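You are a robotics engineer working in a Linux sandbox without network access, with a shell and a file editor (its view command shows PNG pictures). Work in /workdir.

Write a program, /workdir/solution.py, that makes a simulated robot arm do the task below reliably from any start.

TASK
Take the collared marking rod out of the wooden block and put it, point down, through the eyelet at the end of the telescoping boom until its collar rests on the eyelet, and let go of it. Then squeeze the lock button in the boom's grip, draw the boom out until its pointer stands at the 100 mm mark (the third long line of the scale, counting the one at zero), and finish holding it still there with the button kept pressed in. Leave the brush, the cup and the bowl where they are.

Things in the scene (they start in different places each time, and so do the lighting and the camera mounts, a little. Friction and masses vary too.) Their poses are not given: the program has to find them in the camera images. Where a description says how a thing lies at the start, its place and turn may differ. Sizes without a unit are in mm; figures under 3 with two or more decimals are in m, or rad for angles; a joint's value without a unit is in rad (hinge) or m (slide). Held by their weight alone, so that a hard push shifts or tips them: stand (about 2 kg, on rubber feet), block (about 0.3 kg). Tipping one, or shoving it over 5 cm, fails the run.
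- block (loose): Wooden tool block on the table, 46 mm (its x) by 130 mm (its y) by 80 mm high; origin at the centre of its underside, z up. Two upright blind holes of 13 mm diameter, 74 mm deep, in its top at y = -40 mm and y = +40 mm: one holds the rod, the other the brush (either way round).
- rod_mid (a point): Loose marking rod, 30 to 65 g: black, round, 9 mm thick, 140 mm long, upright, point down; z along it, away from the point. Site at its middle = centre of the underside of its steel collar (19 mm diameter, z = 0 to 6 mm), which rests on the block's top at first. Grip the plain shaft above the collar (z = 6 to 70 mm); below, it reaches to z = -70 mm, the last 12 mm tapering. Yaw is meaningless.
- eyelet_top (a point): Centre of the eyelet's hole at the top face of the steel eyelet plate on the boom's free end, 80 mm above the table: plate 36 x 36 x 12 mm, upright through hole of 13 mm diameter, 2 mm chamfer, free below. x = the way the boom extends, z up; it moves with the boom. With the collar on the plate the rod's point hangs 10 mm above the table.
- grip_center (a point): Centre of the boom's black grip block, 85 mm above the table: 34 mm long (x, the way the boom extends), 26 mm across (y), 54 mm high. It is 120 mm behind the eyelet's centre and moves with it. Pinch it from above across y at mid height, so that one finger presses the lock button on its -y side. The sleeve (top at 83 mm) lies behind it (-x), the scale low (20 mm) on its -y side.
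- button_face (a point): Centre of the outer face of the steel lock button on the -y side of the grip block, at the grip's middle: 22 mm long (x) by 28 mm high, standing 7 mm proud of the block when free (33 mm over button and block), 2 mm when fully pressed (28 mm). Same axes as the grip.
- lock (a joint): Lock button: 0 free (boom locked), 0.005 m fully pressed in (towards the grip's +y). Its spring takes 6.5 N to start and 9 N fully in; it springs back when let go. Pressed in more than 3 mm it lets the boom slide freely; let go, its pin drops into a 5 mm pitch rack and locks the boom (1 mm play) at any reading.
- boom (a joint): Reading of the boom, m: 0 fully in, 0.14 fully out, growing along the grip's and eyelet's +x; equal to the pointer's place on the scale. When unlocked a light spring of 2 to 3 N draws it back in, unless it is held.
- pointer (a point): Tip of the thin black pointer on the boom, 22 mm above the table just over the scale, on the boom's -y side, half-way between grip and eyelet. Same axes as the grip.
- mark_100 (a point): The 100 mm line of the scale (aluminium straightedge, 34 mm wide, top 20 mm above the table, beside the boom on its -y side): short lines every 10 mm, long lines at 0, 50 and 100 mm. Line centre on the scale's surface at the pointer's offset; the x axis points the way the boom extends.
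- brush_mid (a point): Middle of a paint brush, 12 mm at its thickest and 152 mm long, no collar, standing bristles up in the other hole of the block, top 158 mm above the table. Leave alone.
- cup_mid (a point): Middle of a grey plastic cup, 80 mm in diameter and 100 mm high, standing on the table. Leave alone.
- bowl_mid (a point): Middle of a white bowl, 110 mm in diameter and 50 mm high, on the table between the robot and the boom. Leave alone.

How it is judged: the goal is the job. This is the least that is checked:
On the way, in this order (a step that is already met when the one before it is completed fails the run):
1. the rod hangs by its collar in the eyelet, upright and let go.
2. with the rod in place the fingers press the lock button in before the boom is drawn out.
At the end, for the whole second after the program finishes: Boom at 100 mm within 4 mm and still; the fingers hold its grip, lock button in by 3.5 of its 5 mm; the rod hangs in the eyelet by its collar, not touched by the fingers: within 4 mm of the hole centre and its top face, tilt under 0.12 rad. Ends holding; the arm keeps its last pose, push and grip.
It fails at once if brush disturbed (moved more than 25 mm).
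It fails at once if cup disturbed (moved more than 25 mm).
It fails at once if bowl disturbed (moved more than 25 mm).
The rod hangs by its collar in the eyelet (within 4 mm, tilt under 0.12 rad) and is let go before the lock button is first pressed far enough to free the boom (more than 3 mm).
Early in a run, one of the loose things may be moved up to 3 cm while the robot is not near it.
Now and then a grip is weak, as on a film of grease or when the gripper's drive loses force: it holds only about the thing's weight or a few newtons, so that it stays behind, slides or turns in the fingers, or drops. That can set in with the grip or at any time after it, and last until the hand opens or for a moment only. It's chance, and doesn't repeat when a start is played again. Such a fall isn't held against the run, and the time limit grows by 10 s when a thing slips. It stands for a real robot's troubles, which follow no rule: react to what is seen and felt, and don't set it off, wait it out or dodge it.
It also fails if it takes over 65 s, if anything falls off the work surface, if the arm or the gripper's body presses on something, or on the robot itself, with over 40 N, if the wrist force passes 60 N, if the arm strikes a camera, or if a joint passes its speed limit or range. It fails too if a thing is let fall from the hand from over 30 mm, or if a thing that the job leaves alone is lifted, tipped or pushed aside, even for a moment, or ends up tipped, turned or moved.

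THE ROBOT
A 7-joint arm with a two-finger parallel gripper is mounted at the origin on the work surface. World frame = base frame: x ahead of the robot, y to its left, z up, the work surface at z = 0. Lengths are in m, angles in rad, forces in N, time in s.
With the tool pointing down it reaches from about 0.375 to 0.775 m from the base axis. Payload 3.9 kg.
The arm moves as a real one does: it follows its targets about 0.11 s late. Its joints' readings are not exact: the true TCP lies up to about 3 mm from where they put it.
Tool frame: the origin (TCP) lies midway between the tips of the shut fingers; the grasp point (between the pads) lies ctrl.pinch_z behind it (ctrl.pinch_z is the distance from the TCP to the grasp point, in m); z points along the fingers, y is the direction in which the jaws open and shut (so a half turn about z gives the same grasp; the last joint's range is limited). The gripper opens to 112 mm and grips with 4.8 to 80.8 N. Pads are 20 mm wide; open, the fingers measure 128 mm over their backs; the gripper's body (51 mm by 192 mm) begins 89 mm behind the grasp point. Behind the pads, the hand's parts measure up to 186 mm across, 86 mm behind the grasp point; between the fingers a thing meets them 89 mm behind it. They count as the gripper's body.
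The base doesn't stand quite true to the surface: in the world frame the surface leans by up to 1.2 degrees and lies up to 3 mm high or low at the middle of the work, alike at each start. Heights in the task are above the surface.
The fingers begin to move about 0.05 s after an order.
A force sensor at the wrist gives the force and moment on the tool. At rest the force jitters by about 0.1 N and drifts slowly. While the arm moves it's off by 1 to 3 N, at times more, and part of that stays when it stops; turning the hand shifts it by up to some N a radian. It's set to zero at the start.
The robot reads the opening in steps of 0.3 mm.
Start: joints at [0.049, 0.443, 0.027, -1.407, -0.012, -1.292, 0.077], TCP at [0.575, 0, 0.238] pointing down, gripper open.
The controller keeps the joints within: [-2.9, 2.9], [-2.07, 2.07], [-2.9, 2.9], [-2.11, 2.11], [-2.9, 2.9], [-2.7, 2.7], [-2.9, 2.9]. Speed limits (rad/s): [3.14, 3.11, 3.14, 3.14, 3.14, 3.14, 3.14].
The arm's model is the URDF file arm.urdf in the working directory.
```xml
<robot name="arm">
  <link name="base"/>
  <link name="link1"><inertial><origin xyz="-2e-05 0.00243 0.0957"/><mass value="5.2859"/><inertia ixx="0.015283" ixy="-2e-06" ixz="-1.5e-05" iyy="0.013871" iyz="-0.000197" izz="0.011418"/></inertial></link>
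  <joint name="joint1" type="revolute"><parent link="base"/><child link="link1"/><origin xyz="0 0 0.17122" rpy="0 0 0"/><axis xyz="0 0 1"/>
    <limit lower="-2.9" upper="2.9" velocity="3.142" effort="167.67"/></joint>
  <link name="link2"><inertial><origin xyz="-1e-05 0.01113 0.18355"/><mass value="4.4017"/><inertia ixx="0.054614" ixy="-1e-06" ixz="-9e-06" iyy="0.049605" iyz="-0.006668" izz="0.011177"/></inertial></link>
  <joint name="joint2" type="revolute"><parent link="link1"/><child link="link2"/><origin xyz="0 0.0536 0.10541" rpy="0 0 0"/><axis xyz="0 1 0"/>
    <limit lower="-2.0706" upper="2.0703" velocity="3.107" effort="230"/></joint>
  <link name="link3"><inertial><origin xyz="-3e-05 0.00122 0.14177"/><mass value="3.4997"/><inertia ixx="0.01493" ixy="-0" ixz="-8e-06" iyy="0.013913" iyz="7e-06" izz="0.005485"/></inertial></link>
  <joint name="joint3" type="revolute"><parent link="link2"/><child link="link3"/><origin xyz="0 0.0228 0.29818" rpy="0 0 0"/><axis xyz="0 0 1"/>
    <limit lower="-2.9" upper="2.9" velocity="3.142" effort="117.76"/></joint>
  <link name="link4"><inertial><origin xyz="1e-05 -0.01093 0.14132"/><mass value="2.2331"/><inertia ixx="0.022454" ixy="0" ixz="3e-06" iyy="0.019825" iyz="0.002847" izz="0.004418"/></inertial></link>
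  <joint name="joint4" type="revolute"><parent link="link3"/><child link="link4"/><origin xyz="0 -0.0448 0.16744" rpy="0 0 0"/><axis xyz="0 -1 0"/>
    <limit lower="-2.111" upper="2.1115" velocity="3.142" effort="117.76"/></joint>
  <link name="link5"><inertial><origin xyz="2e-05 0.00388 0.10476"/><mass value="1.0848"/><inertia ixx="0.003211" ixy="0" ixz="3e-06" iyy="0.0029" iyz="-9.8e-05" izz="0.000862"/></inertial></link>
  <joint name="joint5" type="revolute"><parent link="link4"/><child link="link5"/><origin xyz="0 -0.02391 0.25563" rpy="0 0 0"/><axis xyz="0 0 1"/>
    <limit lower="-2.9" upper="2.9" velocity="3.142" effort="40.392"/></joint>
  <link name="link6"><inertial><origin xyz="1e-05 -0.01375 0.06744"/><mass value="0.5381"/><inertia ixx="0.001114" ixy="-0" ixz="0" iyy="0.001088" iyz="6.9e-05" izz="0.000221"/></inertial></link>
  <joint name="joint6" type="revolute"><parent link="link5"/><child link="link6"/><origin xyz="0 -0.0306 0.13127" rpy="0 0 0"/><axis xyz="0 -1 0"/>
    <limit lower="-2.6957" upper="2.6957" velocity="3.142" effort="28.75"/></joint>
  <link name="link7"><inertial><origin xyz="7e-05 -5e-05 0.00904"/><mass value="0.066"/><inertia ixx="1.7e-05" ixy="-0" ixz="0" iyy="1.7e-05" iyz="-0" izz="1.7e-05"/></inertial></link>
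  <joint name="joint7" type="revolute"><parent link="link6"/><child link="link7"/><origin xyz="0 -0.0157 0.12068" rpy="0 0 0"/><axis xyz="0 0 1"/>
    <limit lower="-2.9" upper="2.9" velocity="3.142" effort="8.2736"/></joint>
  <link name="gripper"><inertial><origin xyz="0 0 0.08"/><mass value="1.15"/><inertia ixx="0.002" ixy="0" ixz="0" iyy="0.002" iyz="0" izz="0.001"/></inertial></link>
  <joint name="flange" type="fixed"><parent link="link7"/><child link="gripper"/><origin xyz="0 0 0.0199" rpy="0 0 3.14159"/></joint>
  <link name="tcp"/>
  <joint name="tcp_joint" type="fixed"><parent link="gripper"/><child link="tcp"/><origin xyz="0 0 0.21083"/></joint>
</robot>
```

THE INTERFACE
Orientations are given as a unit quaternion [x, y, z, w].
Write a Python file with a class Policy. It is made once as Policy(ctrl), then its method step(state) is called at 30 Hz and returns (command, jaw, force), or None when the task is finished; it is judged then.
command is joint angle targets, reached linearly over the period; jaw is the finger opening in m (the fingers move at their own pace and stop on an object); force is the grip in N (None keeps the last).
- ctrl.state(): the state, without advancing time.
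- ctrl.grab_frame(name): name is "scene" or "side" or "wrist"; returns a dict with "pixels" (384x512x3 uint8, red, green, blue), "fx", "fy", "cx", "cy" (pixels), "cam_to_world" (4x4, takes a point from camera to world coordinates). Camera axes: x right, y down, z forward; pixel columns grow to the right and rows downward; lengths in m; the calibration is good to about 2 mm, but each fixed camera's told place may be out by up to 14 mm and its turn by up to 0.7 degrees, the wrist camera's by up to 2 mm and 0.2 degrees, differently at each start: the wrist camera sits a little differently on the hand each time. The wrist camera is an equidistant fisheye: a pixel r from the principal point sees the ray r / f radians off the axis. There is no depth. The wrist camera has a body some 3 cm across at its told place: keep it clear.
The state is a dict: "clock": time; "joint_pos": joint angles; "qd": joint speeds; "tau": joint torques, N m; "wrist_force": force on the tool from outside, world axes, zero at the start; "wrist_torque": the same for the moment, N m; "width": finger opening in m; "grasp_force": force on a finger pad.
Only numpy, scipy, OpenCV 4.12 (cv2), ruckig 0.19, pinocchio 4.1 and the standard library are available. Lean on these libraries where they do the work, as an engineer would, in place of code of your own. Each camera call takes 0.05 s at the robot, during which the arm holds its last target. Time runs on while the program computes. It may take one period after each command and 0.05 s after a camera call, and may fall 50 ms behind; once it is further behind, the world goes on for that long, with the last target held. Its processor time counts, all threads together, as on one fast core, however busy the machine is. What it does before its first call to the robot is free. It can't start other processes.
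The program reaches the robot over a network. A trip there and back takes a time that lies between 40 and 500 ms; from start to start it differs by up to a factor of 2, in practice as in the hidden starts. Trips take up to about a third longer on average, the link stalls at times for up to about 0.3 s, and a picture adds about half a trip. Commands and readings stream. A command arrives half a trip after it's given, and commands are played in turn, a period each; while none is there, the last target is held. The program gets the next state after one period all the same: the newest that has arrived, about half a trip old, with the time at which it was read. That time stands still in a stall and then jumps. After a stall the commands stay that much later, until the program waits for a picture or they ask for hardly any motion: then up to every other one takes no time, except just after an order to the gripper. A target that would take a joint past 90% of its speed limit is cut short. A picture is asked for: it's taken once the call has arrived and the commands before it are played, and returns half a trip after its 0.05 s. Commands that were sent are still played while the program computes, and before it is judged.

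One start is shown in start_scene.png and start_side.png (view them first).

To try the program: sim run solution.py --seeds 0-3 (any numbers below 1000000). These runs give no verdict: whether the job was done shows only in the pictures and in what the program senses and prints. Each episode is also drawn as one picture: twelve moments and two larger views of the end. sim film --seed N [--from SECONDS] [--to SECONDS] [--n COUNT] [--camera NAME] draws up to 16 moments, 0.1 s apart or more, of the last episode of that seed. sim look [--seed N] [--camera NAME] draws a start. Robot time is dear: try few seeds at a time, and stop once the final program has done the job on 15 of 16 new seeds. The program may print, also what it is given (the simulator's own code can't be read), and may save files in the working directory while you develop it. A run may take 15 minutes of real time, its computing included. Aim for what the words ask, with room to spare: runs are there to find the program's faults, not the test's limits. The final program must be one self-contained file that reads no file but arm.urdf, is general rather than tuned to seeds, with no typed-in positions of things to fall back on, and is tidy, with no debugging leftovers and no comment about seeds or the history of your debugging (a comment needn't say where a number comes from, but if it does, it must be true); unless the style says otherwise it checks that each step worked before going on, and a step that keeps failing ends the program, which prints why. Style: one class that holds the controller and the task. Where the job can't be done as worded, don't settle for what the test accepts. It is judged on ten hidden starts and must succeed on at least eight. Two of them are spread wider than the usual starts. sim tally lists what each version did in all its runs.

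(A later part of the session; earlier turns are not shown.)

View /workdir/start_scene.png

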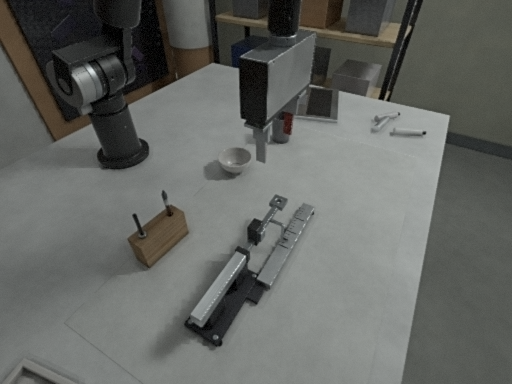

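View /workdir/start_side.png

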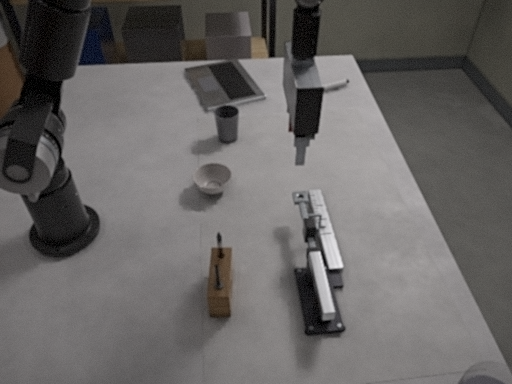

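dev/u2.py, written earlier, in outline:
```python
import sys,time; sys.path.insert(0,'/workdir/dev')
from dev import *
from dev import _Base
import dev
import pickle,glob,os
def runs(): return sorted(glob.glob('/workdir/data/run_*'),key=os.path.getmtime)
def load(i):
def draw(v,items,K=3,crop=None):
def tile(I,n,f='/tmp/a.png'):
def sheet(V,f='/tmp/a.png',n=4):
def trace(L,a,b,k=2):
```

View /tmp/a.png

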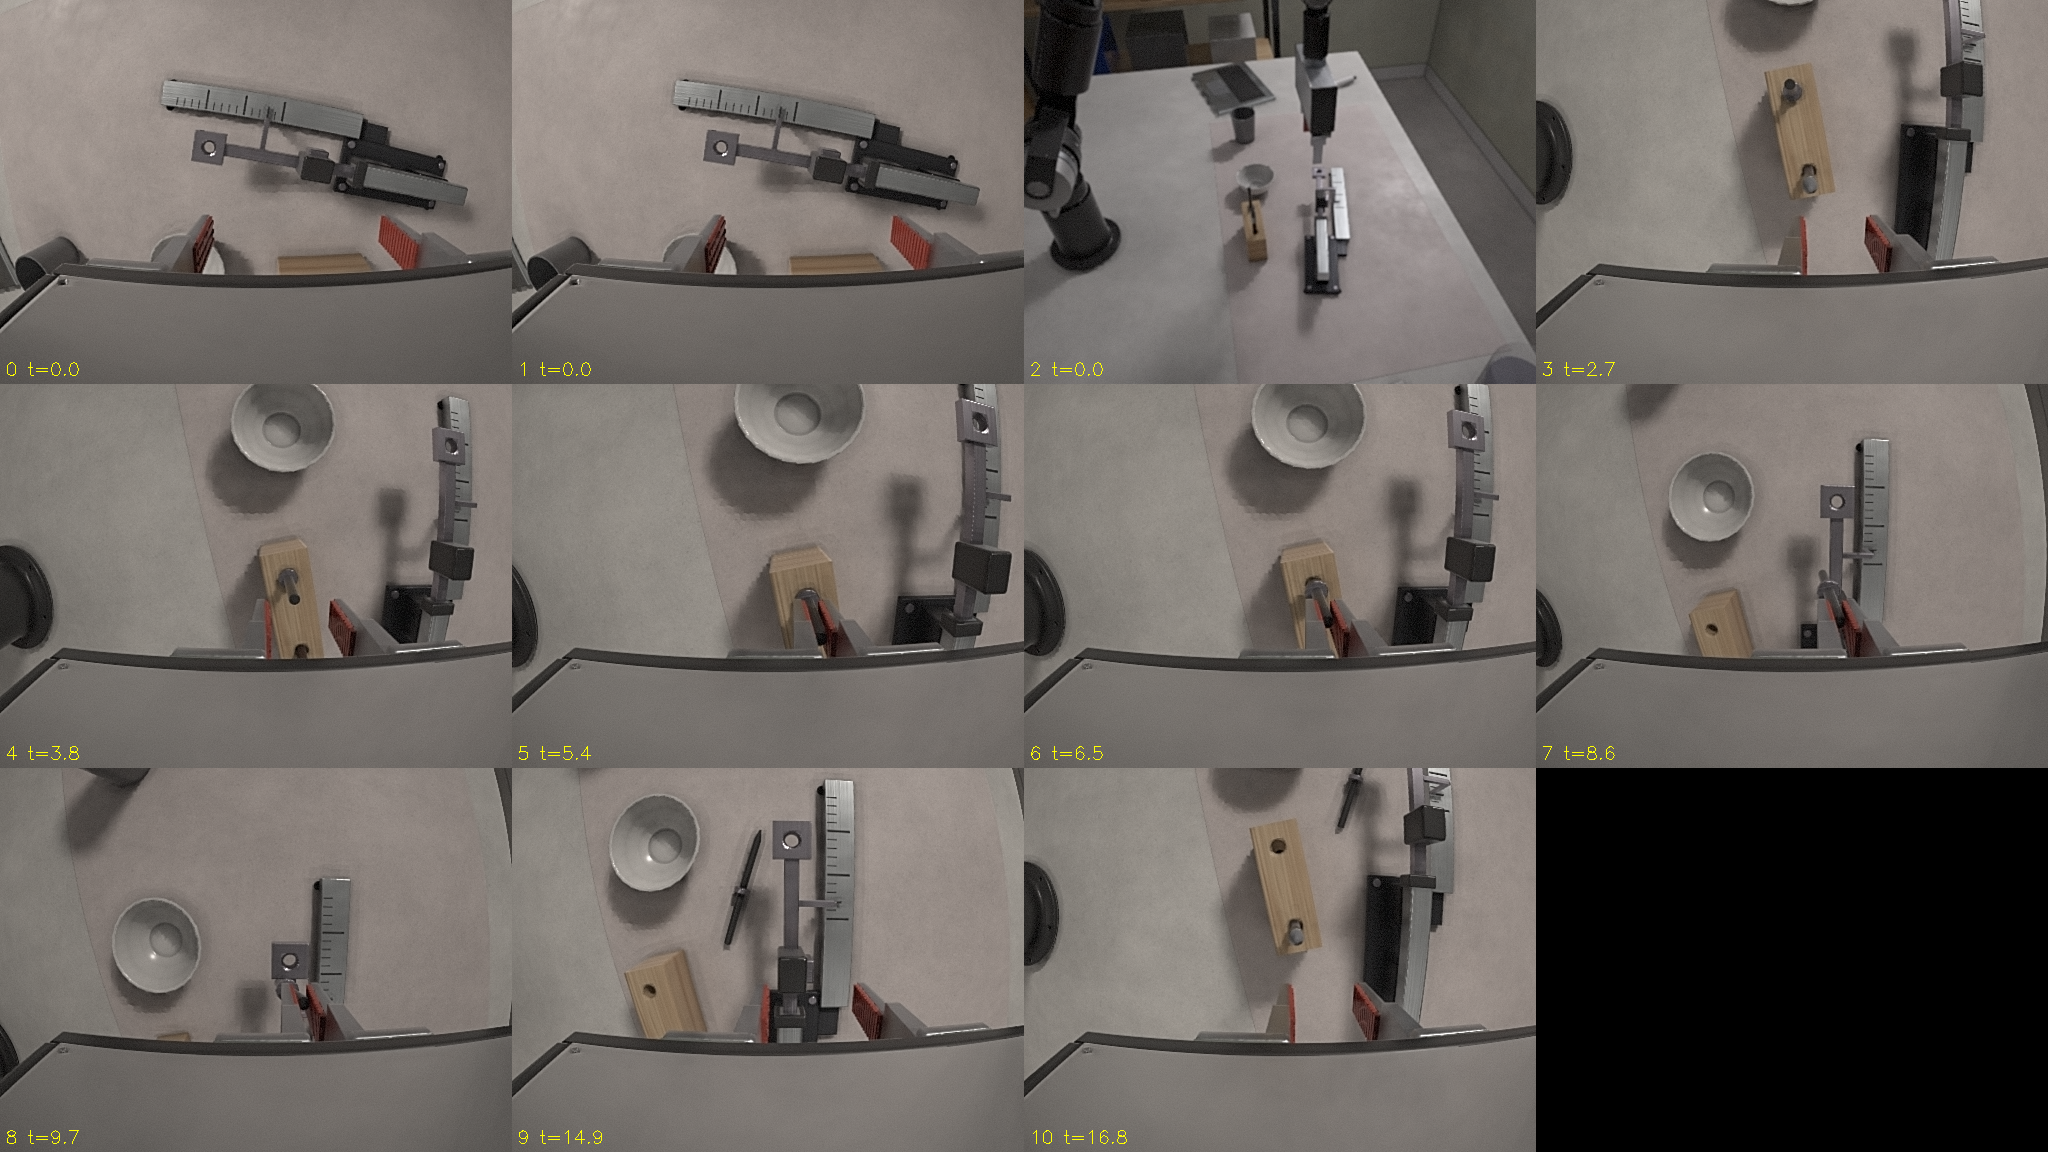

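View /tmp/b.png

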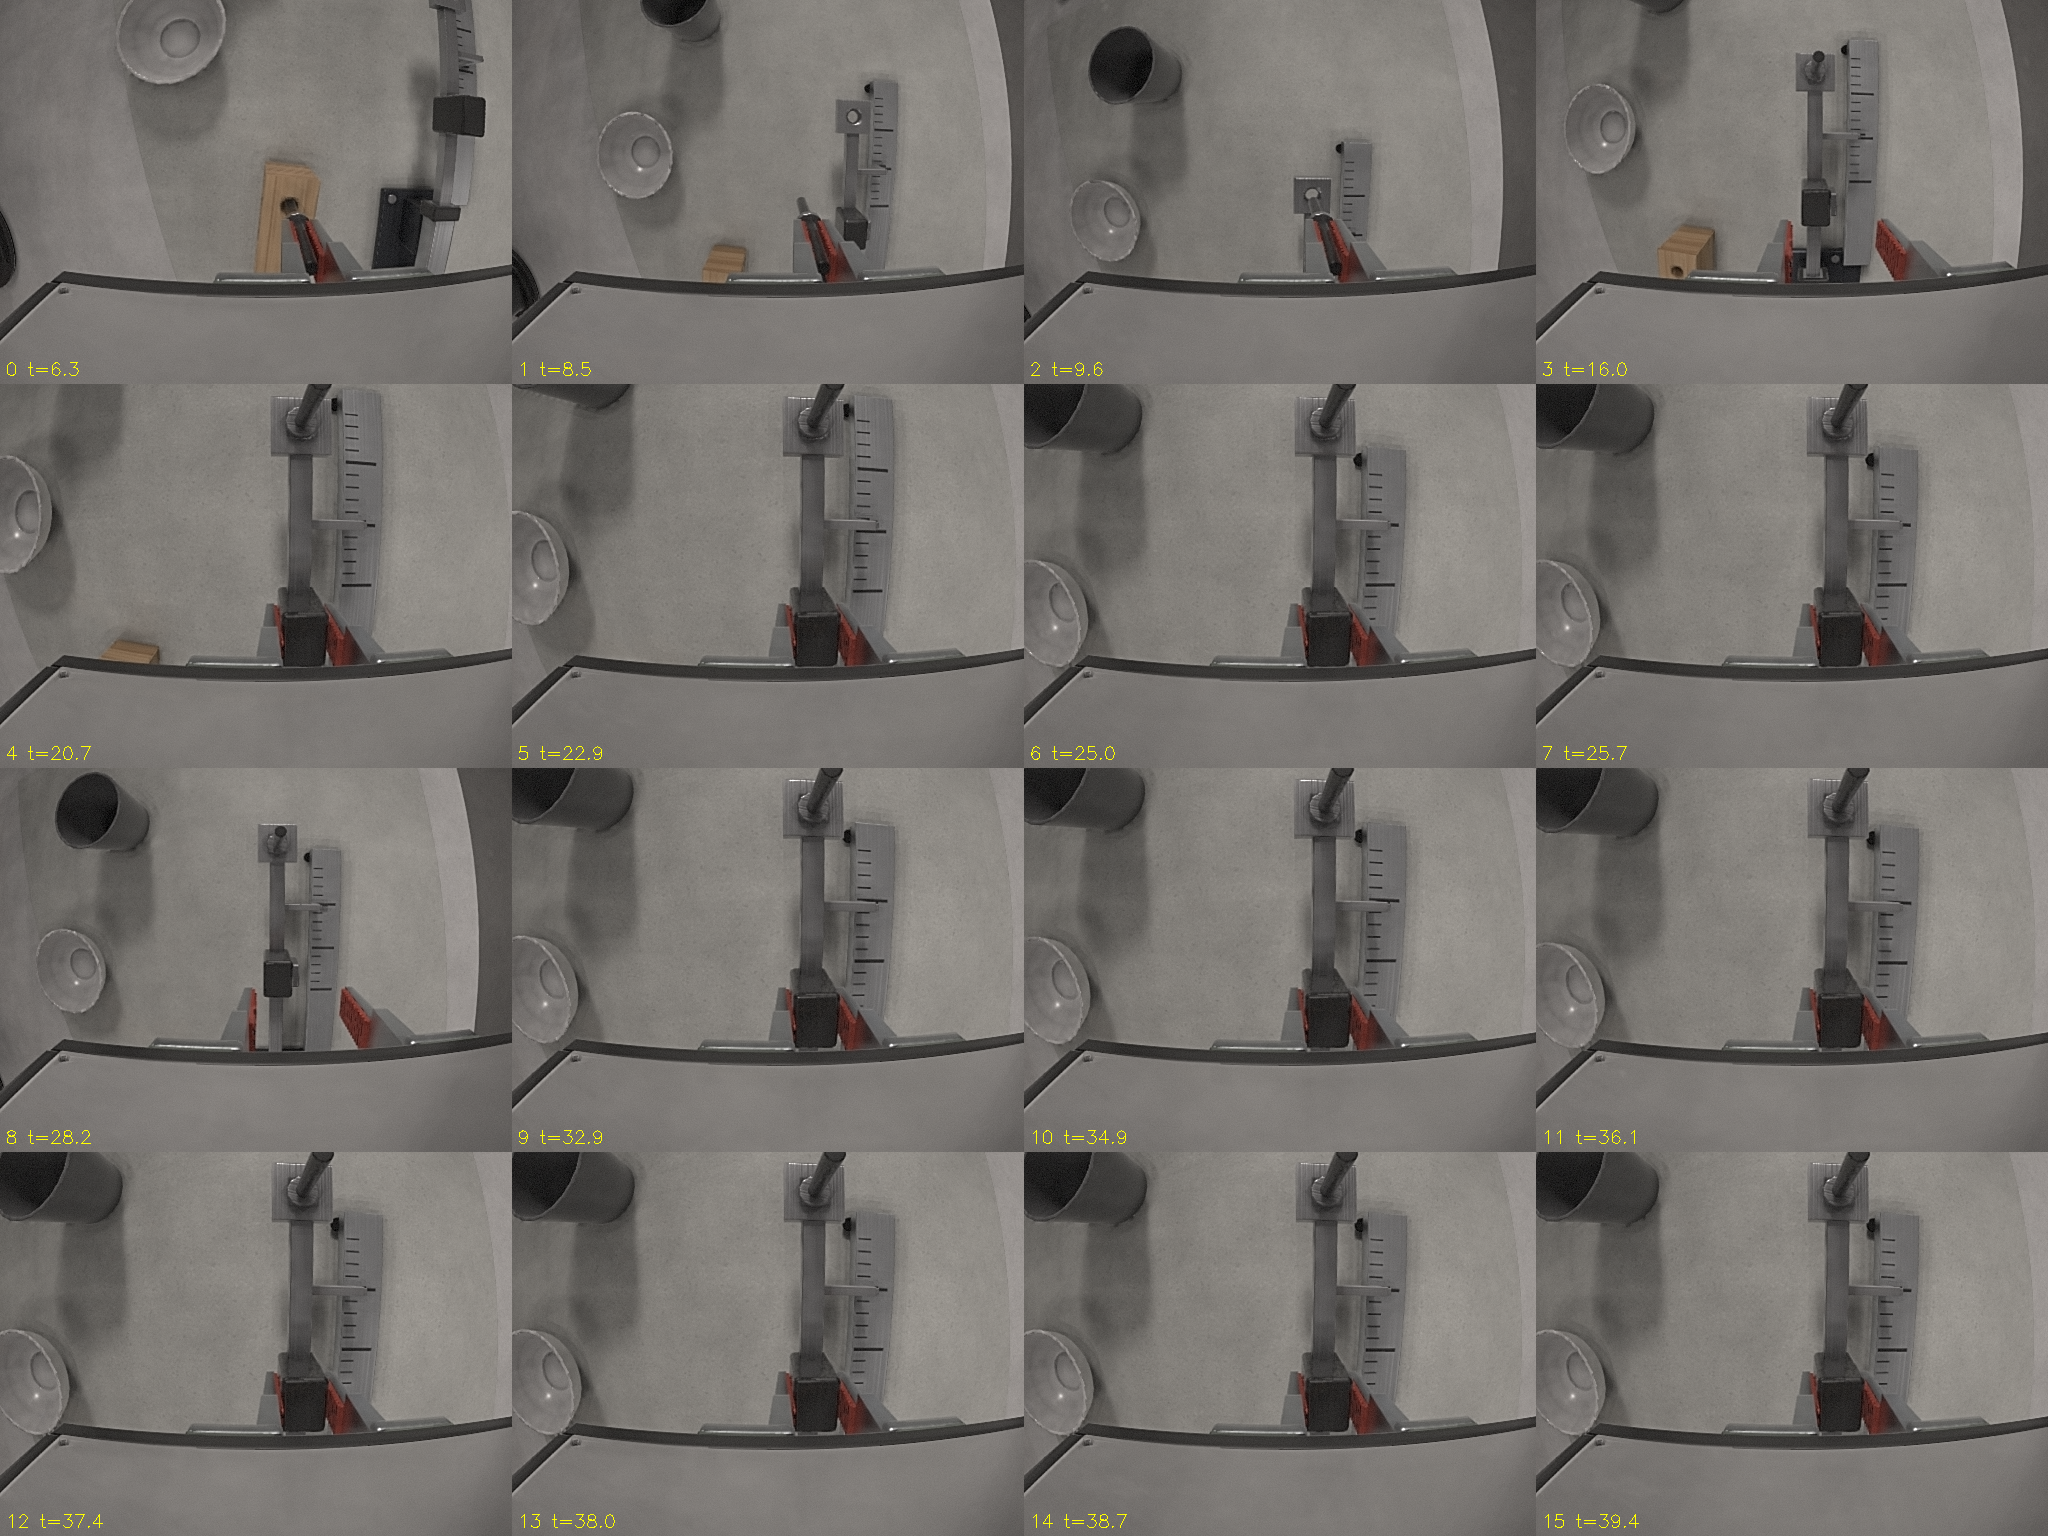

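```bash
cd /workdir/dev; python - <<'EOF'
from u2 import *
# joint readings were only logged by the survey
F,L=pickle.load(open(glob.glob('../data/survey*')[0],'rb'))
t=np.array([l[0]['clock'] for l in L]); q=np.array([l[0]['joint_pos'] for l in L]); c=np.array([l[1] for l in L]); tau=np.array([l[0]['tau'] for l in L])
m=pin.buildModelFromUrdf('../arm.urdf'); d=m.createData()
for i in list(range(0,16))+list(range(28,60))+list(range(84,135)):
    print(f"{t[i]:.2f}",((c[i]-c[0])[[0,1,3]]*1e3).round(1),((q[i]-c[0])[[0,1,3]]*1e3).round(1),((c[i]-q[i])[[0,1,3]]*1e3).round(1),(tau[i]-pin.computeGeneralizedGravity(m,d,q[i]))[[0,1,3]].round(1))
for n in ('660','652'):
    V,L=load(f'../data/run_216872{n}.pkl'); print(); trace(L,18,27,5)
EOF
```

```text
0.00 [0. 0. 0.] [-0.3  1.   1.6] [ 0.3 -1.  -1.6] [ 0.  -0.5  4.7]
0.39 [-0.1 -0.2 -0.4] [-0.3  1.   1.6] [ 0.2 -1.3 -2. ] [ 0.1 -0.5  6.6]
0.42 [-0.4 -0.9 -1.3] [-0.3  1.   1.6] [-0.1 -1.9 -2.9] [ 0.1 -0.5  6.7]
0.46 [-1.  -2.  -3.1] [-0.3  1.   1.6] [-0.7 -3.  -4.6] [ 0.5 -1.2  5.5]
0.49 [-1.8 -3.8 -5.7] [-0.3  1.   1.6] [-1.5 -4.8 -7.3] [ 0.8 -2.3  3.9]
0.53 [-3.  -6.2 -9.3] [-0.3  1.   1.6] [ -2.7  -7.2 -10.9] [ 0.3 -4.5  2.1]
0.56 [ -4.5  -9.2 -13.9] [-0.3  1.   1.6] [ -4.2 -10.2 -15.5] [-0.6 -7.1  0.6]
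0.59 [ -6.4 -12.9 -19.5] [-0.3  1.   1.6] [ -6.1 -13.9 -21.1] [ -2.4 -12.3  -2.7]
0.62 [ -8.6 -17.3 -26. ] [-0.3  1.   1.6] [ -8.3 -18.3 -27.6] [ -5.1 -19.9  -7.4]
0.67 [-11.1 -22.2 -33.3] [-0.3  0.5  0.2] [-10.8 -22.6 -33.5] [-10.  -24.2  -9. ]
0.70 [-13.9 -27.5 -41.3] [-0.4 -1.  -2.9] [-13.5 -26.5 -38.4] [-12.7 -25.3  -8.8]
0.72 [-16.9 -33.3 -49.8] [-0.6 -2.2 -5.1] [-16.3 -31.1 -44.8] [-13.5 -25.5  -8.6]
0.72 [-20.1 -39.3 -58.7] [-0.6 -2.2 -5.1] [-19.5 -37.2 -53.7] [-13.5 -25.5  -8.6]
0.79 [-23.5 -45.6 -67.8] [ -3.8 -10.2 -18.3] [-19.8 -35.3 -49.5] [-13.  -24.6  -8. ]
0.82 [-27.  -51.8 -77. ] [ -6.1 -15.1 -25.6] [-20.9 -36.7 -51.4] [-11.2 -19.9  -6.2]
0.87 [-30.5 -58.  -86. ] [ -9.3 -21.5 -34.3] [-21.2 -36.6 -51.7] [-11.4 -20.3  -7.4]
1.29 [ -56.2 -100.2 -145.9] [ -50.7  -92.1 -132.9] [ -5.5  -8.1 -13. ] [ -8.4 -12.9  -5.4]
1.32 [ -56.2 -100.2 -145.9] [ -52.6  -94.9 -136.9] [-3.6 -5.3 -9.1] [ -8.2 -12.7  -5.3]
1.36 [ -56.2 -100.2 -145.9] [ -54.1  -97.1 -140.1] [-2.2 -3.1 -5.9] [ -8.1 -12.6  -5.3]
1.40 [ -56.2 -100.2 -145.9] [ -55.3  -99.  -142.9] [-0.9 -1.2 -3.1] [ -8.2 -12.8  -5.2]
1.43 [ -56.2 -100.2 -145.9] [ -55.8  -99.7 -144. ] [-0.4 -0.5 -1.9] [ -8.3 -13.2  -5.3]
1.47 [ -56.2 -100.2 -145.9] [ -56.3 -100.3 -145.2] [ 0.1  0.1 -0.8] [ -8.6 -14.   -5.4]
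1.50 [ -56.2 -100.2 -145.9] [ -56.4 -100.5 -145.6] [ 0.2  0.3 -0.3] [ -9.  -14.9  -5.7]
1.52 [ -56.2 -100.2 -145.9] [ -56.4 -100.4 -145.8] [ 0.2  0.2 -0.2] [ -9.  -14.4  -5.7]
1.56 [ -56.2 -100.2 -145.9] [ -56.4 -100.4 -145.9] [ 0.2  0.3 -0.1] [ -8.7 -14.   -5.9]
1.59 [ -56.2 -100.2 -145.9] [ -56.4 -100.5 -145.9] [ 0.2  0.3 -0.1] [ -8.5 -13.6  -6. ]
1.63 [ -56.2 -100.2 -145.9] [ -56.4 -100.4 -145.9] [ 0.2  0.3 -0.1] [ -8.3 -13.3  -5.9]
1.82 [ -56.4 -100.1 -145.9] [ -56.4 -100.4 -145.9] [ 0.   0.3 -0. ] [ -7.8 -12.6  -6. ]
1.85 [ -56.8 -100.  -145.7] [ -56.4 -100.4 -145.9] [-0.4  0.5  0.1] [ -7.9 -12.5  -5.9]
1.88 [ -57.6  -99.7 -145.5] [ -56.4 -100.4 -145.9] [-1.1  0.7  0.4] [ -7.8 -12.3  -6. ]
1.91 [ -58.8  -99.3 -145.1] [ -56.4 -100.4 -145.9] [-2.3  1.2  0.8] [ -7.9 -12.2  -5.9]
1.94 [ -60.4  -98.7 -144.5] [ -56.4 -100.4 -145.9] [-4.   1.7  1.4] [ -8.5 -11.8  -5.8]
1.98 [ -62.7  -97.9 -143.7] [ -56.4 -100.4 -145.9] [-6.2  2.5  2.2] [ -9.8 -11.1  -5.6]
2.01 [ -65.5  -96.9 -142.7] [ -56.4 -100.4 -145.9] [-9.1  3.6  3.2] [-11.9  -9.8  -5.2]
2.05 [ -68.9  -95.7 -141.5] [ -56.9 -100.5 -145.9] [-12.    4.8   4.4] [-12.1  -7.3  -4.3]
2.08 [ -73.   -94.2 -140. ] [ -57.5 -100.5 -145.9] [-15.4   6.3   5.8] [-12.1  -5.3  -3.4]
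2.12 [ -77.6  -92.5 -138.4] [ -59.3 -100.5 -145.9] [-18.4   7.9   7.5] [-11.9  -1.1  -1.7]
2.15 [ -82.9  -90.6 -136.5] [ -61.3 -100.5 -145.9] [-21.6   9.9   9.4] [-11.8   2.7   0. ]
2.17 [ -88.7  -88.4 -134.4] [ -63.2 -100.5 -145.9] [-25.5  12.   11.5] [-12.    6.2   1.4]
2.22 [ -95.1  -86.1 -132.1] [ -67.  -100.5 -145.9] [-28.1  14.4  13.8] [-12.5  12.8   4.4]
2.24 [-102.   -83.5 -129.6] [ -69.6 -100.4 -145.9] [-32.3  16.9  16.3] [-12.9  17.4   6.4]
2.27 [-109.3  -80.7 -126.9] [ -73.7 -100.3 -145.6] [-35.6  19.5  18.6] [-13.2  20.2   7.3]
2.32 [-117.1  -77.8 -124.1] [ -79.7  -99.2 -144. ] [-37.4  21.4  19.9] [-13.4  20.2   6.7]
2.35 [-125.2  -74.7 -121.1] [ -85.1  -97.7 -142.1] [-40.1  23.1  21. ] [-13.5  19.7   6.4]
2.38 [-133.6  -71.4 -118. ] [ -89.6  -96.3 -140.5] [-44.   24.9  22.5] [-13.5  19.3   6.4]
2.42 [-142.2  -68.  -114.8] [ -97.6  -93.4 -137.5] [-44.5  25.5  22.8] [-13.5  18.7   6.4]
2.44 [-150.9  -64.5 -111.5] [-102.9  -91.5 -135.6] [-48.   27.   24.2] [-13.5  18.4   6.4]
2.48 [-159.7  -60.9 -108.1] [-110.2  -88.7 -133. ] [-49.5  27.8  24.8] [-13.4  18.1   6.4]
3.31 [-268.5  -11.9  -64.7] [-266.9  -20.4  -71.9] [-1.6  8.5  7.2] [-8.4 16.   6.2]
3.34 [-268.5  -11.9  -64.7] [-267.7  -19.7  -71. ] [-0.9  7.8  6.3] [-8.5 16.3  6. ]
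3.38 [-268.5  -11.9  -64.7] [-268.1  -18.9  -70.1] [-0.4  7.   5.4] [-8.8 16.1  5.8]
3.41 [-268.5  -11.9  -64.7] [-268.2  -18.   -69.2] [-0.3  6.1  4.5] [-9.2 15.8  5.7]
3.44 [-268.5  -11.9  -64.7] [-268.3  -17.2  -68.5] [-0.2  5.3  3.8] [-9.4 15.5  5.7]
3.48 [-268.5  -11.9  -64.7] [-268.3  -16.4  -67.9] [-0.2  4.5  3.2] [-9.3 15.4  5.7]
3.52 [-268.5  -11.9  -64.7] [-268.3  -15.5  -67.2] [-0.2  3.6  2.6] [-9.3 15.2  5.8]
3.54 [-268.5  -11.9  -64.7] [-268.3  -15.   -66.9] [-0.2  3.1  2.2] [-9.3 15.   5.7]
3.71 [-268.1  -11.6  -64.8] [-268.3  -12.9  -65.6] [0.2 1.2 0.8] [-9.6 15.1  5.8]
3.74 [-267.2  -11.   -65. ] [-268.3  -12.6  -65.5] [1.1 1.7 0.5] [-9.7 15.1  5.8]
3.77 [-265.6   -9.8  -65.4] [-268.3  -12.5  -65.4] [ 2.7  2.6 -0.1] [-9.6 15.2  5.8]
3.82 [-263.2   -8.1  -66. ] [-268.3  -12.3  -65.2] [ 5.1  4.2 -0.7] [-8.9 15.7  5.8]
3.85 [-260.    -5.8  -66.7] [-268.3  -12.1  -65.2] [ 8.3  6.3 -1.5] [-6.9 16.4  5.6]
3.88 [-256.    -2.9  -67.5] [-268.3  -11.8  -65.2] [12.3  8.9 -2.4] [-3.8 17.3  5.4]
3.92 [-251.3    0.6  -68.4] [-268.3  -11.3  -65.2] [17.  11.9 -3.3] [ 1.9 18.5  4.8]
3.94 [-246.     4.7  -69.4] [-268.3  -10.7  -65.1] [22.3 15.4 -4.2] [ 7.8 19.6  4.1]
3.98 [-240.2    9.2  -70.3] [-268.    -9.1  -65.1] [27.9 18.2 -5.1] [15.6 20.7  2.6]
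4.01 [-234.    14.   -71.1] [-267.1   -7.7  -65.2] [33.1 21.7 -5.9] [16.8 21.2  1.4]
4.05 [-227.7   19.1  -71.8] [-263.8   -4.5  -65.1] [36.1 23.6 -6.6] [17.1 21.6 -0.9]
4.08 [-221.3   24.2  -72.3] [-260.8   -2.2  -65.1] [39.5 26.4 -7.2] [16.7 21.6 -2.4]
4.11 [-215.2   29.3  -72.7] [-255.9    1.5  -65.1] [40.7 27.8 -7.6] [15.8 21.4 -4.7]
4.14 [-209.4   34.2  -72.9] [-250.1    5.7  -65.1] [40.6 28.5 -7.8] [14.8 20.9 -7. ]
4.17 [-204.1   38.7  -73. ] [-243.6   10.3  -65.4] [39.4 28.4 -7.6] [13.7 20.5 -7.4]
4.22 [-199.5   42.7  -73. ] [-234.9   16.6  -66.6] [35.5 26.1 -6.4] [12.4 19.3 -6.7]
4.24 [-195.5   46.2  -72.9] [-229.6   20.5  -67.5] [34.1 25.7 -5.5] [11.5 18.3 -6.2]
4.28 [-192.4   48.9  -72.8] [-222.6   25.8  -68.7] [30.2 23.2 -4.2] [10.4 17.  -5.8]
4.31 [-190.    51.   -72.7] [-215.9   31.   -69.7] [25.8 20.1 -3. ] [ 9.4 15.6 -5.6]
4.34 [-188.5   52.4  -72.6] [-209.6   35.9  -70.4] [21.1 16.5 -2.2] [ 8.6 14.2 -5.5]
4.38 [-187.6   53.2  -72.6] [-202.6   41.5  -71.1] [15.1 11.7 -1.5] [ 7.6 12.7 -5.5]
4.41 [-187.2   53.5  -72.6] [-199.    44.4  -71.4] [11.8  9.1 -1.2] [ 7.1 11.9 -5.5]
4.44 [-187.2   53.6  -72.6] [-194.9   47.8  -71.6] [ 7.8  5.8 -1. ] [ 6.6 11.1 -5.5]
4.47 [-187.2   53.6  -72.6] [-191.7   50.4  -71.8] [ 4.5  3.2 -0.8] [ 6.4 10.6 -5.6]
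4.51 [-187.2   53.6  -72.6] [-189.3   52.3  -71.9] [ 2.2  1.2 -0.7] [ 6.4 10.6 -5.6]
4.54 [-187.2   53.6  -72.6] [-187.8   53.6  -71.9] [ 0.6  0.  -0.6] [ 6.7 11.  -5.6]
4.58 [-187.2   53.6  -72.6] [-186.8   54.2  -72. ] [-0.4 -0.7 -0.6] [ 7.5 12.3 -5.8]
4.61 [-187.2   53.6  -72.6] [-186.6   54.3  -72. ] [-0.6 -0.7 -0.6] [ 8.2 13.1 -5.8]
4.64 [-187.2   53.6  -72.6] [-186.6   54.3  -72. ] [-0.6 -0.7 -0.5] [ 8.3 12.3 -6. ]
4.67 [-187.2   53.6  -72.6] [-186.6   54.3  -72. ] [-0.6 -0.7 -0.5] [ 7.8 11.6 -6.1]
4.71 [-187.2   53.6  -72.6] [-186.6   54.3  -72. ] [-0.6 -0.7 -0.5] [ 7.4 11.  -6.2]
4.74 [-187.2   53.5  -72.7] [-186.6   54.3  -72. ] [-0.6 -0.8 -0.6] [ 7.  10.6 -6.4]
4.90 [-187.5   53.   -73.3] [-186.6   54.3  -72. ] [-1.  -1.3 -1.3] [ 5.9  9.  -6.9]
4.93 [-188.4   51.7  -75. ] [-186.6   54.3  -72. ] [-1.8 -2.6 -3. ] [ 5.7  8.7 -7. ]
4.97 [-190.    49.4  -78.1] [-186.6   54.3  -72. ] [-3.4 -4.9 -6. ] [ 5.5  8.2 -7.2]
5.00 [-192.4   45.7  -82.8] [-186.6   54.3  -72.3] [ -5.8  -8.6 -10.5] [ 4.9  7.2 -6.3]
5.04 [-195.8   40.7  -89.3] [-186.6   54.3  -72.9] [ -9.2 -13.6 -16.5] [ 2.9  3.2 -6.5]
5.08 [-200.3   34.1  -97.8] [-186.6   54.3  -73.7] [-13.7 -20.2 -24.1] [-0.8 -3.7 -7.2]
5.10 [-205.8   26.  -108.1] [-186.6   54.3  -74.7] [-19.3 -28.3 -33.4] [ -5.1 -11.8  -8. ]
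5.13 [-212.5   16.3 -120.3] [-186.6   54.2  -77. ] [-26.  -37.9 -43.3] [-12.3 -24.3  -8.7]
5.17 [-220.4    5.3 -134.1] [-187.2   53.2  -80.9] [-33.2 -47.9 -53.2] [-16.  -31.4  -8.7]
5.20 [-229.3   -7.1 -149.3] [-189.    50.3  -86.4] [-40.3 -57.4 -62.8] [-16.9 -34.6  -8.9]
5.23 [-239.3  -20.5 -165.6] [-192.3   45.4  -93.6] [-47.  -66.  -71.9] [-17.3 -35.5  -9.3]

18.02 [658.  -93.4  78.4] [-0.4  0.8 -0.3] [-0.1 -0.4 -0.5] 56.0 56.0 0.0
18.19 [658.4 -93.5  78.1] [-0.   0.7 -0.7] [-0.  -0.3 -0.3] 55.1 37.0 0.0
18.36 [658.4 -93.5  78.1] [-0.   0.7 -0.7] [-0.1  0.1 -0.1] 39.3 37.0 0.0
18.52 [658.4 -93.5  78.1] [-0.   0.7 -0.7] [-0.2 -0.4  0.1] 37.2 35.7 0.0
18.69 [658.4 -93.5  78.1] [-0.   0.7 -0.7] [-0.1 -0.2 -0.2] 35.7 34.2 0.0
18.85 [658.2 -94.   78.2] [ 0.1  0.2 -0.6] [-0.3 -0.4 -0.2] 34.3 32.6 0.0
19.02 [658.4 -94.2  78.2] [ 1.   0.1 -0.6] [-0.9  0.7  1.2] 32.8 31.0 7.8
19.19 [657.7 -94.1  77.9] [ 1.1  0.3 -1. ] [-6.5  6.6 16.4] 31.4 29.5 11.4
19.36 [656.8 -94.6  77.9] [ 1.  -0.1 -1.5] [-1.7 -1.9 12.2] 29.9 27.9 8.7
19.52 [656.2 -95.9  77.9] [ 0.3 -1.4 -1.8] [-0.2 -1.9  9.5] 28.1 26.3 9.1
19.69 [656.1 -95.9  77.9] [ 0.3 -1.4 -1.8] [-0.  -1.8  8.4] 27.8 18.0 29.9
19.86 [656.1 -95.9  77.9] [ 0.3 -1.4 -1.8] [-0.  -1.8  8.2] 27.8 18.0 29.9
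20.02 [656.1 -95.9  77.9] [ 0.3 -1.4 -1.8] [ 0.  -1.6  8.4] 27.8 18.0 29.9
20.19 [656.1 -95.9  77.9] [ 0.3 -1.4 -1.8] [-0.1 -1.7  8.5] 27.8 18.0 29.9
20.36 [656.1 -95.9  77.9] [ 0.3 -1.4 -1.8] [-0.  -1.7  8.2] 27.8 18.0 29.9
20.52 [656.1 -95.9  77.9] [ 0.3 -1.4 -1.8] [-0.1 -1.5  8.5] 27.8 18.0 29.9
20.69 [656.1 -95.9  77.9] [ 0.3 -1.4 -1.8] [ 0.1 -1.7  8.2] 27.8 18.0 29.9
20.86 [656.1 -95.9  77.9] [ 0.3 -1.4 -1.8] [-0.1 -2.   8.3] 27.8 18.0 29.9
21.16 [656.1 -95.9  77.9] [ 0.3 -1.5 -1.9] [-0.1 -1.7  8.3] 27.8 18.0 29.9
21.32 [656.1 -95.9  77.9] [ 0.6 -4.2 -2.1] [ 0.1 -1.8  8.5] 27.8 18.0 29.9
21.49 [656.1 -95.9  78. ] [  1.4 -10.5  -2.2] [ 2.5 -2.1  5.9] 27.8 18.0 29.9
21.66 [655.6 -92.7  78. ] [  1.7 -13.9  -2.3] [ 4.7 -2.5  1.5] 27.8 18.0 30.0
21.82 [654.8 -85.8  78. ] [  1.6 -13.6  -2.3] [ 5.1 -3.2  1.3] 27.8 18.0 30.0
21.99 [654.1 -79.1  78. ] [  1.6 -13.5  -2.3] [ 4.7 -1.9  0.2] 27.8 18.0 30.0
22.16 [653.4 -72.5  78. ] [  1.6 -13.6  -2.3] [ 4.8 -2.8  0.1] 27.8 18.0 30.0
22.32 [652.6 -65.9  77.9] [  1.6 -13.6  -2.3] [ 3.9 -1.8  1.5] 27.8 18.0 30.0
22.48 [651.9 -59.7  77.9] [  1.6 -13.9  -2.3] [ 3.5 -2.6  2.4] 27.8 18.0 30.0
22.66 [651.1 -52.7  77.9] [  1.6 -13.6  -2.3] [ 4.6 -2.5  1.8] 27.8 18.0 30.0
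22.82 [650.4 -46.1  77.9] [  1.6 -13.6  -2.3] [ 4.  -3.2  1.4] 27.8 18.0 30.0
22.99 [649.6 -39.2  77.9] [  1.4 -11.9  -2.3] [ 4.8 -3.   0.1] 27.8 18.0 30.0
23.15 [648.9 -33.6  77.9] [ 0.8 -7.2 -2.3] [ 5.  -2.5 -0.9] 27.8 18.0 30.0
23.32 [648.7 -31.5  77.9] [ 0.6 -5.1 -2.3] [ 4.8 -2.7 -1.1] 27.8 18.0 30.0
23.49 [648.7 -31.2  77.9] [ 0.5 -4.8 -2.3] [ 5.  -2.5 -1.9] 27.8 18.0 30.0
23.66 [648.7 -31.2  77.9] [ 0.5 -4.8 -2.3] [ 5.1 -2.5 -1.9] 27.8 18.0 30.0
23.82 [648.7 -31.2  77.9] [ 0.5 -4.8 -2.3] [ 5.1 -2.5 -2. ] 27.8 18.0 30.0
23.99 [648.7 -31.2  77.9] [ 0.5 -4.8 -2.3] [ 5.  -2.4 -1.9] 27.8 18.0 30.0
24.16 [648.7 -31.2  77.9] [ 0.5 -4.8 -2.3] [ 5.1 -2.6 -2.3] 27.8 18.0 30.0
24.32 [648.7 -31.2  77.9] [ 0.5 -4.8 -2.3] [ 5.  -2.4 -2.1] 27.8 18.0 30.0
24.49 [648.7 -31.2  77.9] [ 0.5 -4.8 -2.3] [ 4.9 -2.4 -1.9] 27.8 18.0 30.0
24.66 [648.7 -31.2  77.9] [ 0.5 -4.8 -2.3] [ 4.7 -2.2 -2. ] 27.8 18.0 30.0
24.96 [648.7 -31.2  77.9] [ 0.6 -5.7 -2.3] [ 5.  -2.6 -2. ] 27.8 18.0 30.0
25.12 [648.6 -30.8  77.9] [ 0.7 -7.4 -2.3] [ 3.7 -2.4 -1.7] 27.8 18.0 30.0
25.29 [648.3 -27.9  78. ] [ 0.4 -4.7 -2.2] [ 6.  -1.9 -4.5] 27.8 18.0 30.0
25.46 [648.2 -27.1  78. ] [ 0.3 -4.  -2.2] [ 4.7 -2.4 -4.2] 27.8 18.0 30.0
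25.62 [648.2 -27.1  78. ] [ 0.3 -4.  -2.2] [ 4.8 -2.5 -4. ] 27.8 18.0 30.0
25.79 [648.2 -27.1  78. ] [ 0.3 -4.  -2.2] [ 4.9 -2.5 -3.9] 27.8 18.0 30.0
25.96 [648.2 -27.1  78. ] [ 0.3 -4.  -2.2] [ 4.7 -2.8 -4.3] 27.8 18.0 30.0
26.12 [648.2 -27.1  78. ] [ 0.3 -4.  -2.2] [ 4.9 -2.6 -4.2] 27.8 18.0 30.0
26.29 [648.2 -27.1  78. ] [ 0.3 -4.  -2.2] [ 4.8 -2.4 -4.2] 27.8 18.0 30.0
26.46 [648.2 -27.1  78. ] [ 0.3 -4.  -2.2] [ 5.  -2.5 -4.2] 27.8 18.0 30.0
26.62 [648.2 -27.1  78. ] [ 0.3 -4.  -2.2] [ 4.7 -2.6 -4.5] 27.8 18.0 30.0
26.93 [648.2 -27.1  78. ] [ 0.3 -4.  -2.2] [ 4.9 -2.3 -4.2] 27.8 18.0 30.0

18.02 [ 638.3 -116.6   72.1] [-0.2  0.  -0.6] [0.5 0.3 0.1] 54.5 37.0 0.0
18.18 [ 638.3 -116.6   72.1] [-0.2  0.  -0.6] [ 0.4 -0.2  0.2] 39.3 37.0 0.0
18.35 [ 638.3 -116.6   72.1] [-0.2  0.  -0.6] [ 0.5 -0.1  0.1] 36.9 35.7 0.0
18.52 [ 638.3 -116.6   72.1] [-0.2  0.  -0.6] [ 0.4 -0.2  0.2] 35.7 34.2 0.0
18.68 [ 638.3 -116.6   72.1] [ 0.1 -0.  -0.6] [ 1.5 -0.2 -0.4] 34.3 32.6 0.6
18.84 [ 638.7 -116.7   72.1] [ 1.2 -0.2 -0.6] [ 0.1 -0.1  0.2] 32.8 31.0 7.4
19.01 [ 638.1 -116.5   71.9] [ 1.3 -0.1 -1. ] [-2.9  5.9 15.3] 31.4 29.5 10.8
19.18 [ 637.  -117.1   71.8] [ 1.  -0.8 -1.5] [-0.1 -2.5 10.9] 29.6 27.9 8.1
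19.34 [ 636.1 -117.8   71.8] [ 0.1 -1.6 -1.8] [ 0.4 -1.5  9.3] 28.1 26.3 8.8
19.51 [ 636.  -117.8   71.9] [ 0.  -1.6 -1.8] [ 0.4 -1.9  8.1] 27.8 18.0 29.9
19.68 [ 636.  -117.8   71.9] [ 0.  -1.6 -1.8] [ 0.6 -1.8  8. ] 27.8 18.0 29.9
19.85 [ 636.  -117.8   71.9] [ 0.  -1.6 -1.8] [ 0.6 -1.9  7.8] 27.8 18.0 29.9
20.01 [ 636.  -117.8   71.9] [ 0.  -1.6 -1.8] [ 0.6 -1.8  8. ] 27.8 18.0 29.9
20.18 [ 636.  -117.8   71.9] [ 0.  -1.6 -1.8] [ 0.8 -1.9  8.1] 27.8 18.0 29.9
20.35 [ 636.  -117.8   71.9] [ 0.  -1.6 -1.8] [ 0.4 -1.8  8. ] 27.8 18.0 29.9
20.52 [ 636.  -117.8   71.9] [ 0.  -1.6 -1.8] [ 0.5 -1.8  8. ] 27.8 18.0 29.9
20.68 [ 636.  -117.8   71.9] [ 0.  -1.6 -1.8] [ 0.4 -1.7  8.2] 27.8 18.0 29.9
20.98 [ 636.  -117.8   71.9] [ 0.  -1.7 -1.8] [ 0.6 -1.7  8.2] 27.8 18.0 29.9
21.14 [ 636.  -117.8   71.9] [-0.4 -4.3 -2. ] [ 0.6 -1.9  8.1] 27.8 18.0 29.9
21.31 [ 636.  -117.9   71.9] [ -1.5 -10.6  -2.2] [ 0.6 -2.3  8.2] 27.8 18.0 29.9
21.48 [ 636.5 -114.8   71.9] [ -2.1 -14.2  -2.4] [-0.9 -2.2  9.4] 27.8 18.0 30.0
21.65 [ 637.7 -108.4   71.9] [ -2.  -14.3  -2.6] [-0.7 -2.3 10.2] 27.8 18.0 30.0
21.82 [ 638.8 -101.8   71.9] [ -2.  -14.3  -2.6] [ 0.6 -3.1  4.2] 27.8 18.0 30.0
21.98 [640.2 -93.4  72.1] [ -1.7 -12.4  -2.5] [ 5.6 -4.  -6.1] 27.8 18.0 30.0
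22.14 [641.3 -85.7  72.1] [ -1.9 -11.3  -2.3] [ 5.2 -3.8 -6.3] 27.8 18.0 30.0
22.31 [642.2 -79.1  72.1] [ -2.2 -11.2  -2.1] [ 7.  -3.8 -7. ] 27.8 18.0 30.0
22.48 [643.  -72.6  72.1] [ -2.7 -11.2  -2. ] [ 5.8 -3.4 -6. ] 27.8 18.0 30.0
22.64 [643.6 -66.1  72.1] [ -3.2 -11.3  -1.9] [ 5.8 -3.9 -4.8] 27.8 18.0 30.0
22.81 [644.4 -59.5  72.2] [ -3.6 -11.2  -1.6] [ 2.4 -3.4 -8.6] 27.8 18.0 30.0
22.98 [645.1 -52.4  73.2] [-3.6 -8.3 -0.3] [  0.8  -3.6 -13.7] 27.8 18.0 30.0
23.14 [647.3 -46.4  74.4] [-1.5 -2.8  1.2] [ -0.3  -2.2 -13.7] 27.8 18.0 30.0
23.32 [647.8 -45.1  73.4] [-1.  -1.5  0.2] [ -0.6  -2.3 -13.1] 27.8 18.0 30.0
23.48 [648.1 -44.9  73.3] [-0.7 -1.3  0.1] [ -1.2  -3.  -12.8] 27.8 18.0 30.0
23.65 [648.3 -44.8  73.3] [-0.5 -1.1  0.1] [ -1.1  -2.8 -13.1] 27.8 18.0 30.0
23.95 [648.5 -44.2  73.2] [-0.1  0.9  0.4] [ -1.2  -3.  -13. ] 27.8 18.0 30.0
24.11 [648.5 -43.9  73.1] [0.2 3.  0.6] [ -1.3  -2.5 -12.7] 27.8 18.0 30.0
24.27 [648.4 -43.8  73. ] [0.2 3.  0.8] [ -2.2  -2.2 -12.4] 27.8 18.0 30.1
24.45 [648.4 -44.2  73. ] [0.1 2.7 0.7] [ -1.9  -1.4 -12.7] 27.8 18.0 30.1
24.61 [648.9 -45.6  73. ] [0.6 1.2 0.7] [ -2.1  -1.1 -12.7] 27.8 18.0 30.1
25.01 [648.8 -46.7  72.7] [ 0.5 -0.   0.6] [ -2.2  -1.8 -12.3] 27.8 18.0 30.1
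25.18 [648.4 -46.7  72.3] [-0.4 -3.2  0.6] [-4.2 -1.  -6.5] 27.8 18.0 30.1
25.33 [648.4 -46.7  72.3] [-0.9 -6.6  0.7] [-4.7 -1.2 -4.6] 27.8 18.0 30.0
25.51 [648.6 -45.2  72.2] [-0.8 -5.5  0.6] [-3.7 -2.8  0. ] 27.8 18.0 30.0
25.68 [649.  -42.7  72.2] [-0.3 -3.1  0.6] [-1.8 -2.7 -1. ] 27.8 18.0 30.0
25.84 [649.3 -40.8  72.1] [-0.1 -1.1  0.6] [-1.8 -2.9  5.8] 27.8 18.0 30.0
26.01 [649.3 -40.4  72.1] [ 0.  -0.8  0.5] [-1.7 -2.4  6.7] 27.8 18.0 30.0
26.29 [649.3 -40.4  72.1] [-0.2 -2.2  0.4] [-1.3 -2.7  6.2] 27.8 18.0 30.0
26.47 [649.5 -39.3  72.1] [-0.4 -2.9  0.3] [-0.8 -2.8  5.6] 27.8 18.0 30.0
26.62 [650.  -37.1  72.1] [ 0.1 -0.8  0.3] [-4.  -2.1  9.3] 27.8 18.0 30.0
26.80 [650.1 -36.7  72.1] [ 0.2 -0.4  0.3] [-3.8 -2.3  8.1] 27.8 18.0 30.0
26.97 [650.1 -36.7  72.1] [ 0.2 -0.4  0.3] [-3.8 -2.4  7.7] 27.8 18.0 30.0
```

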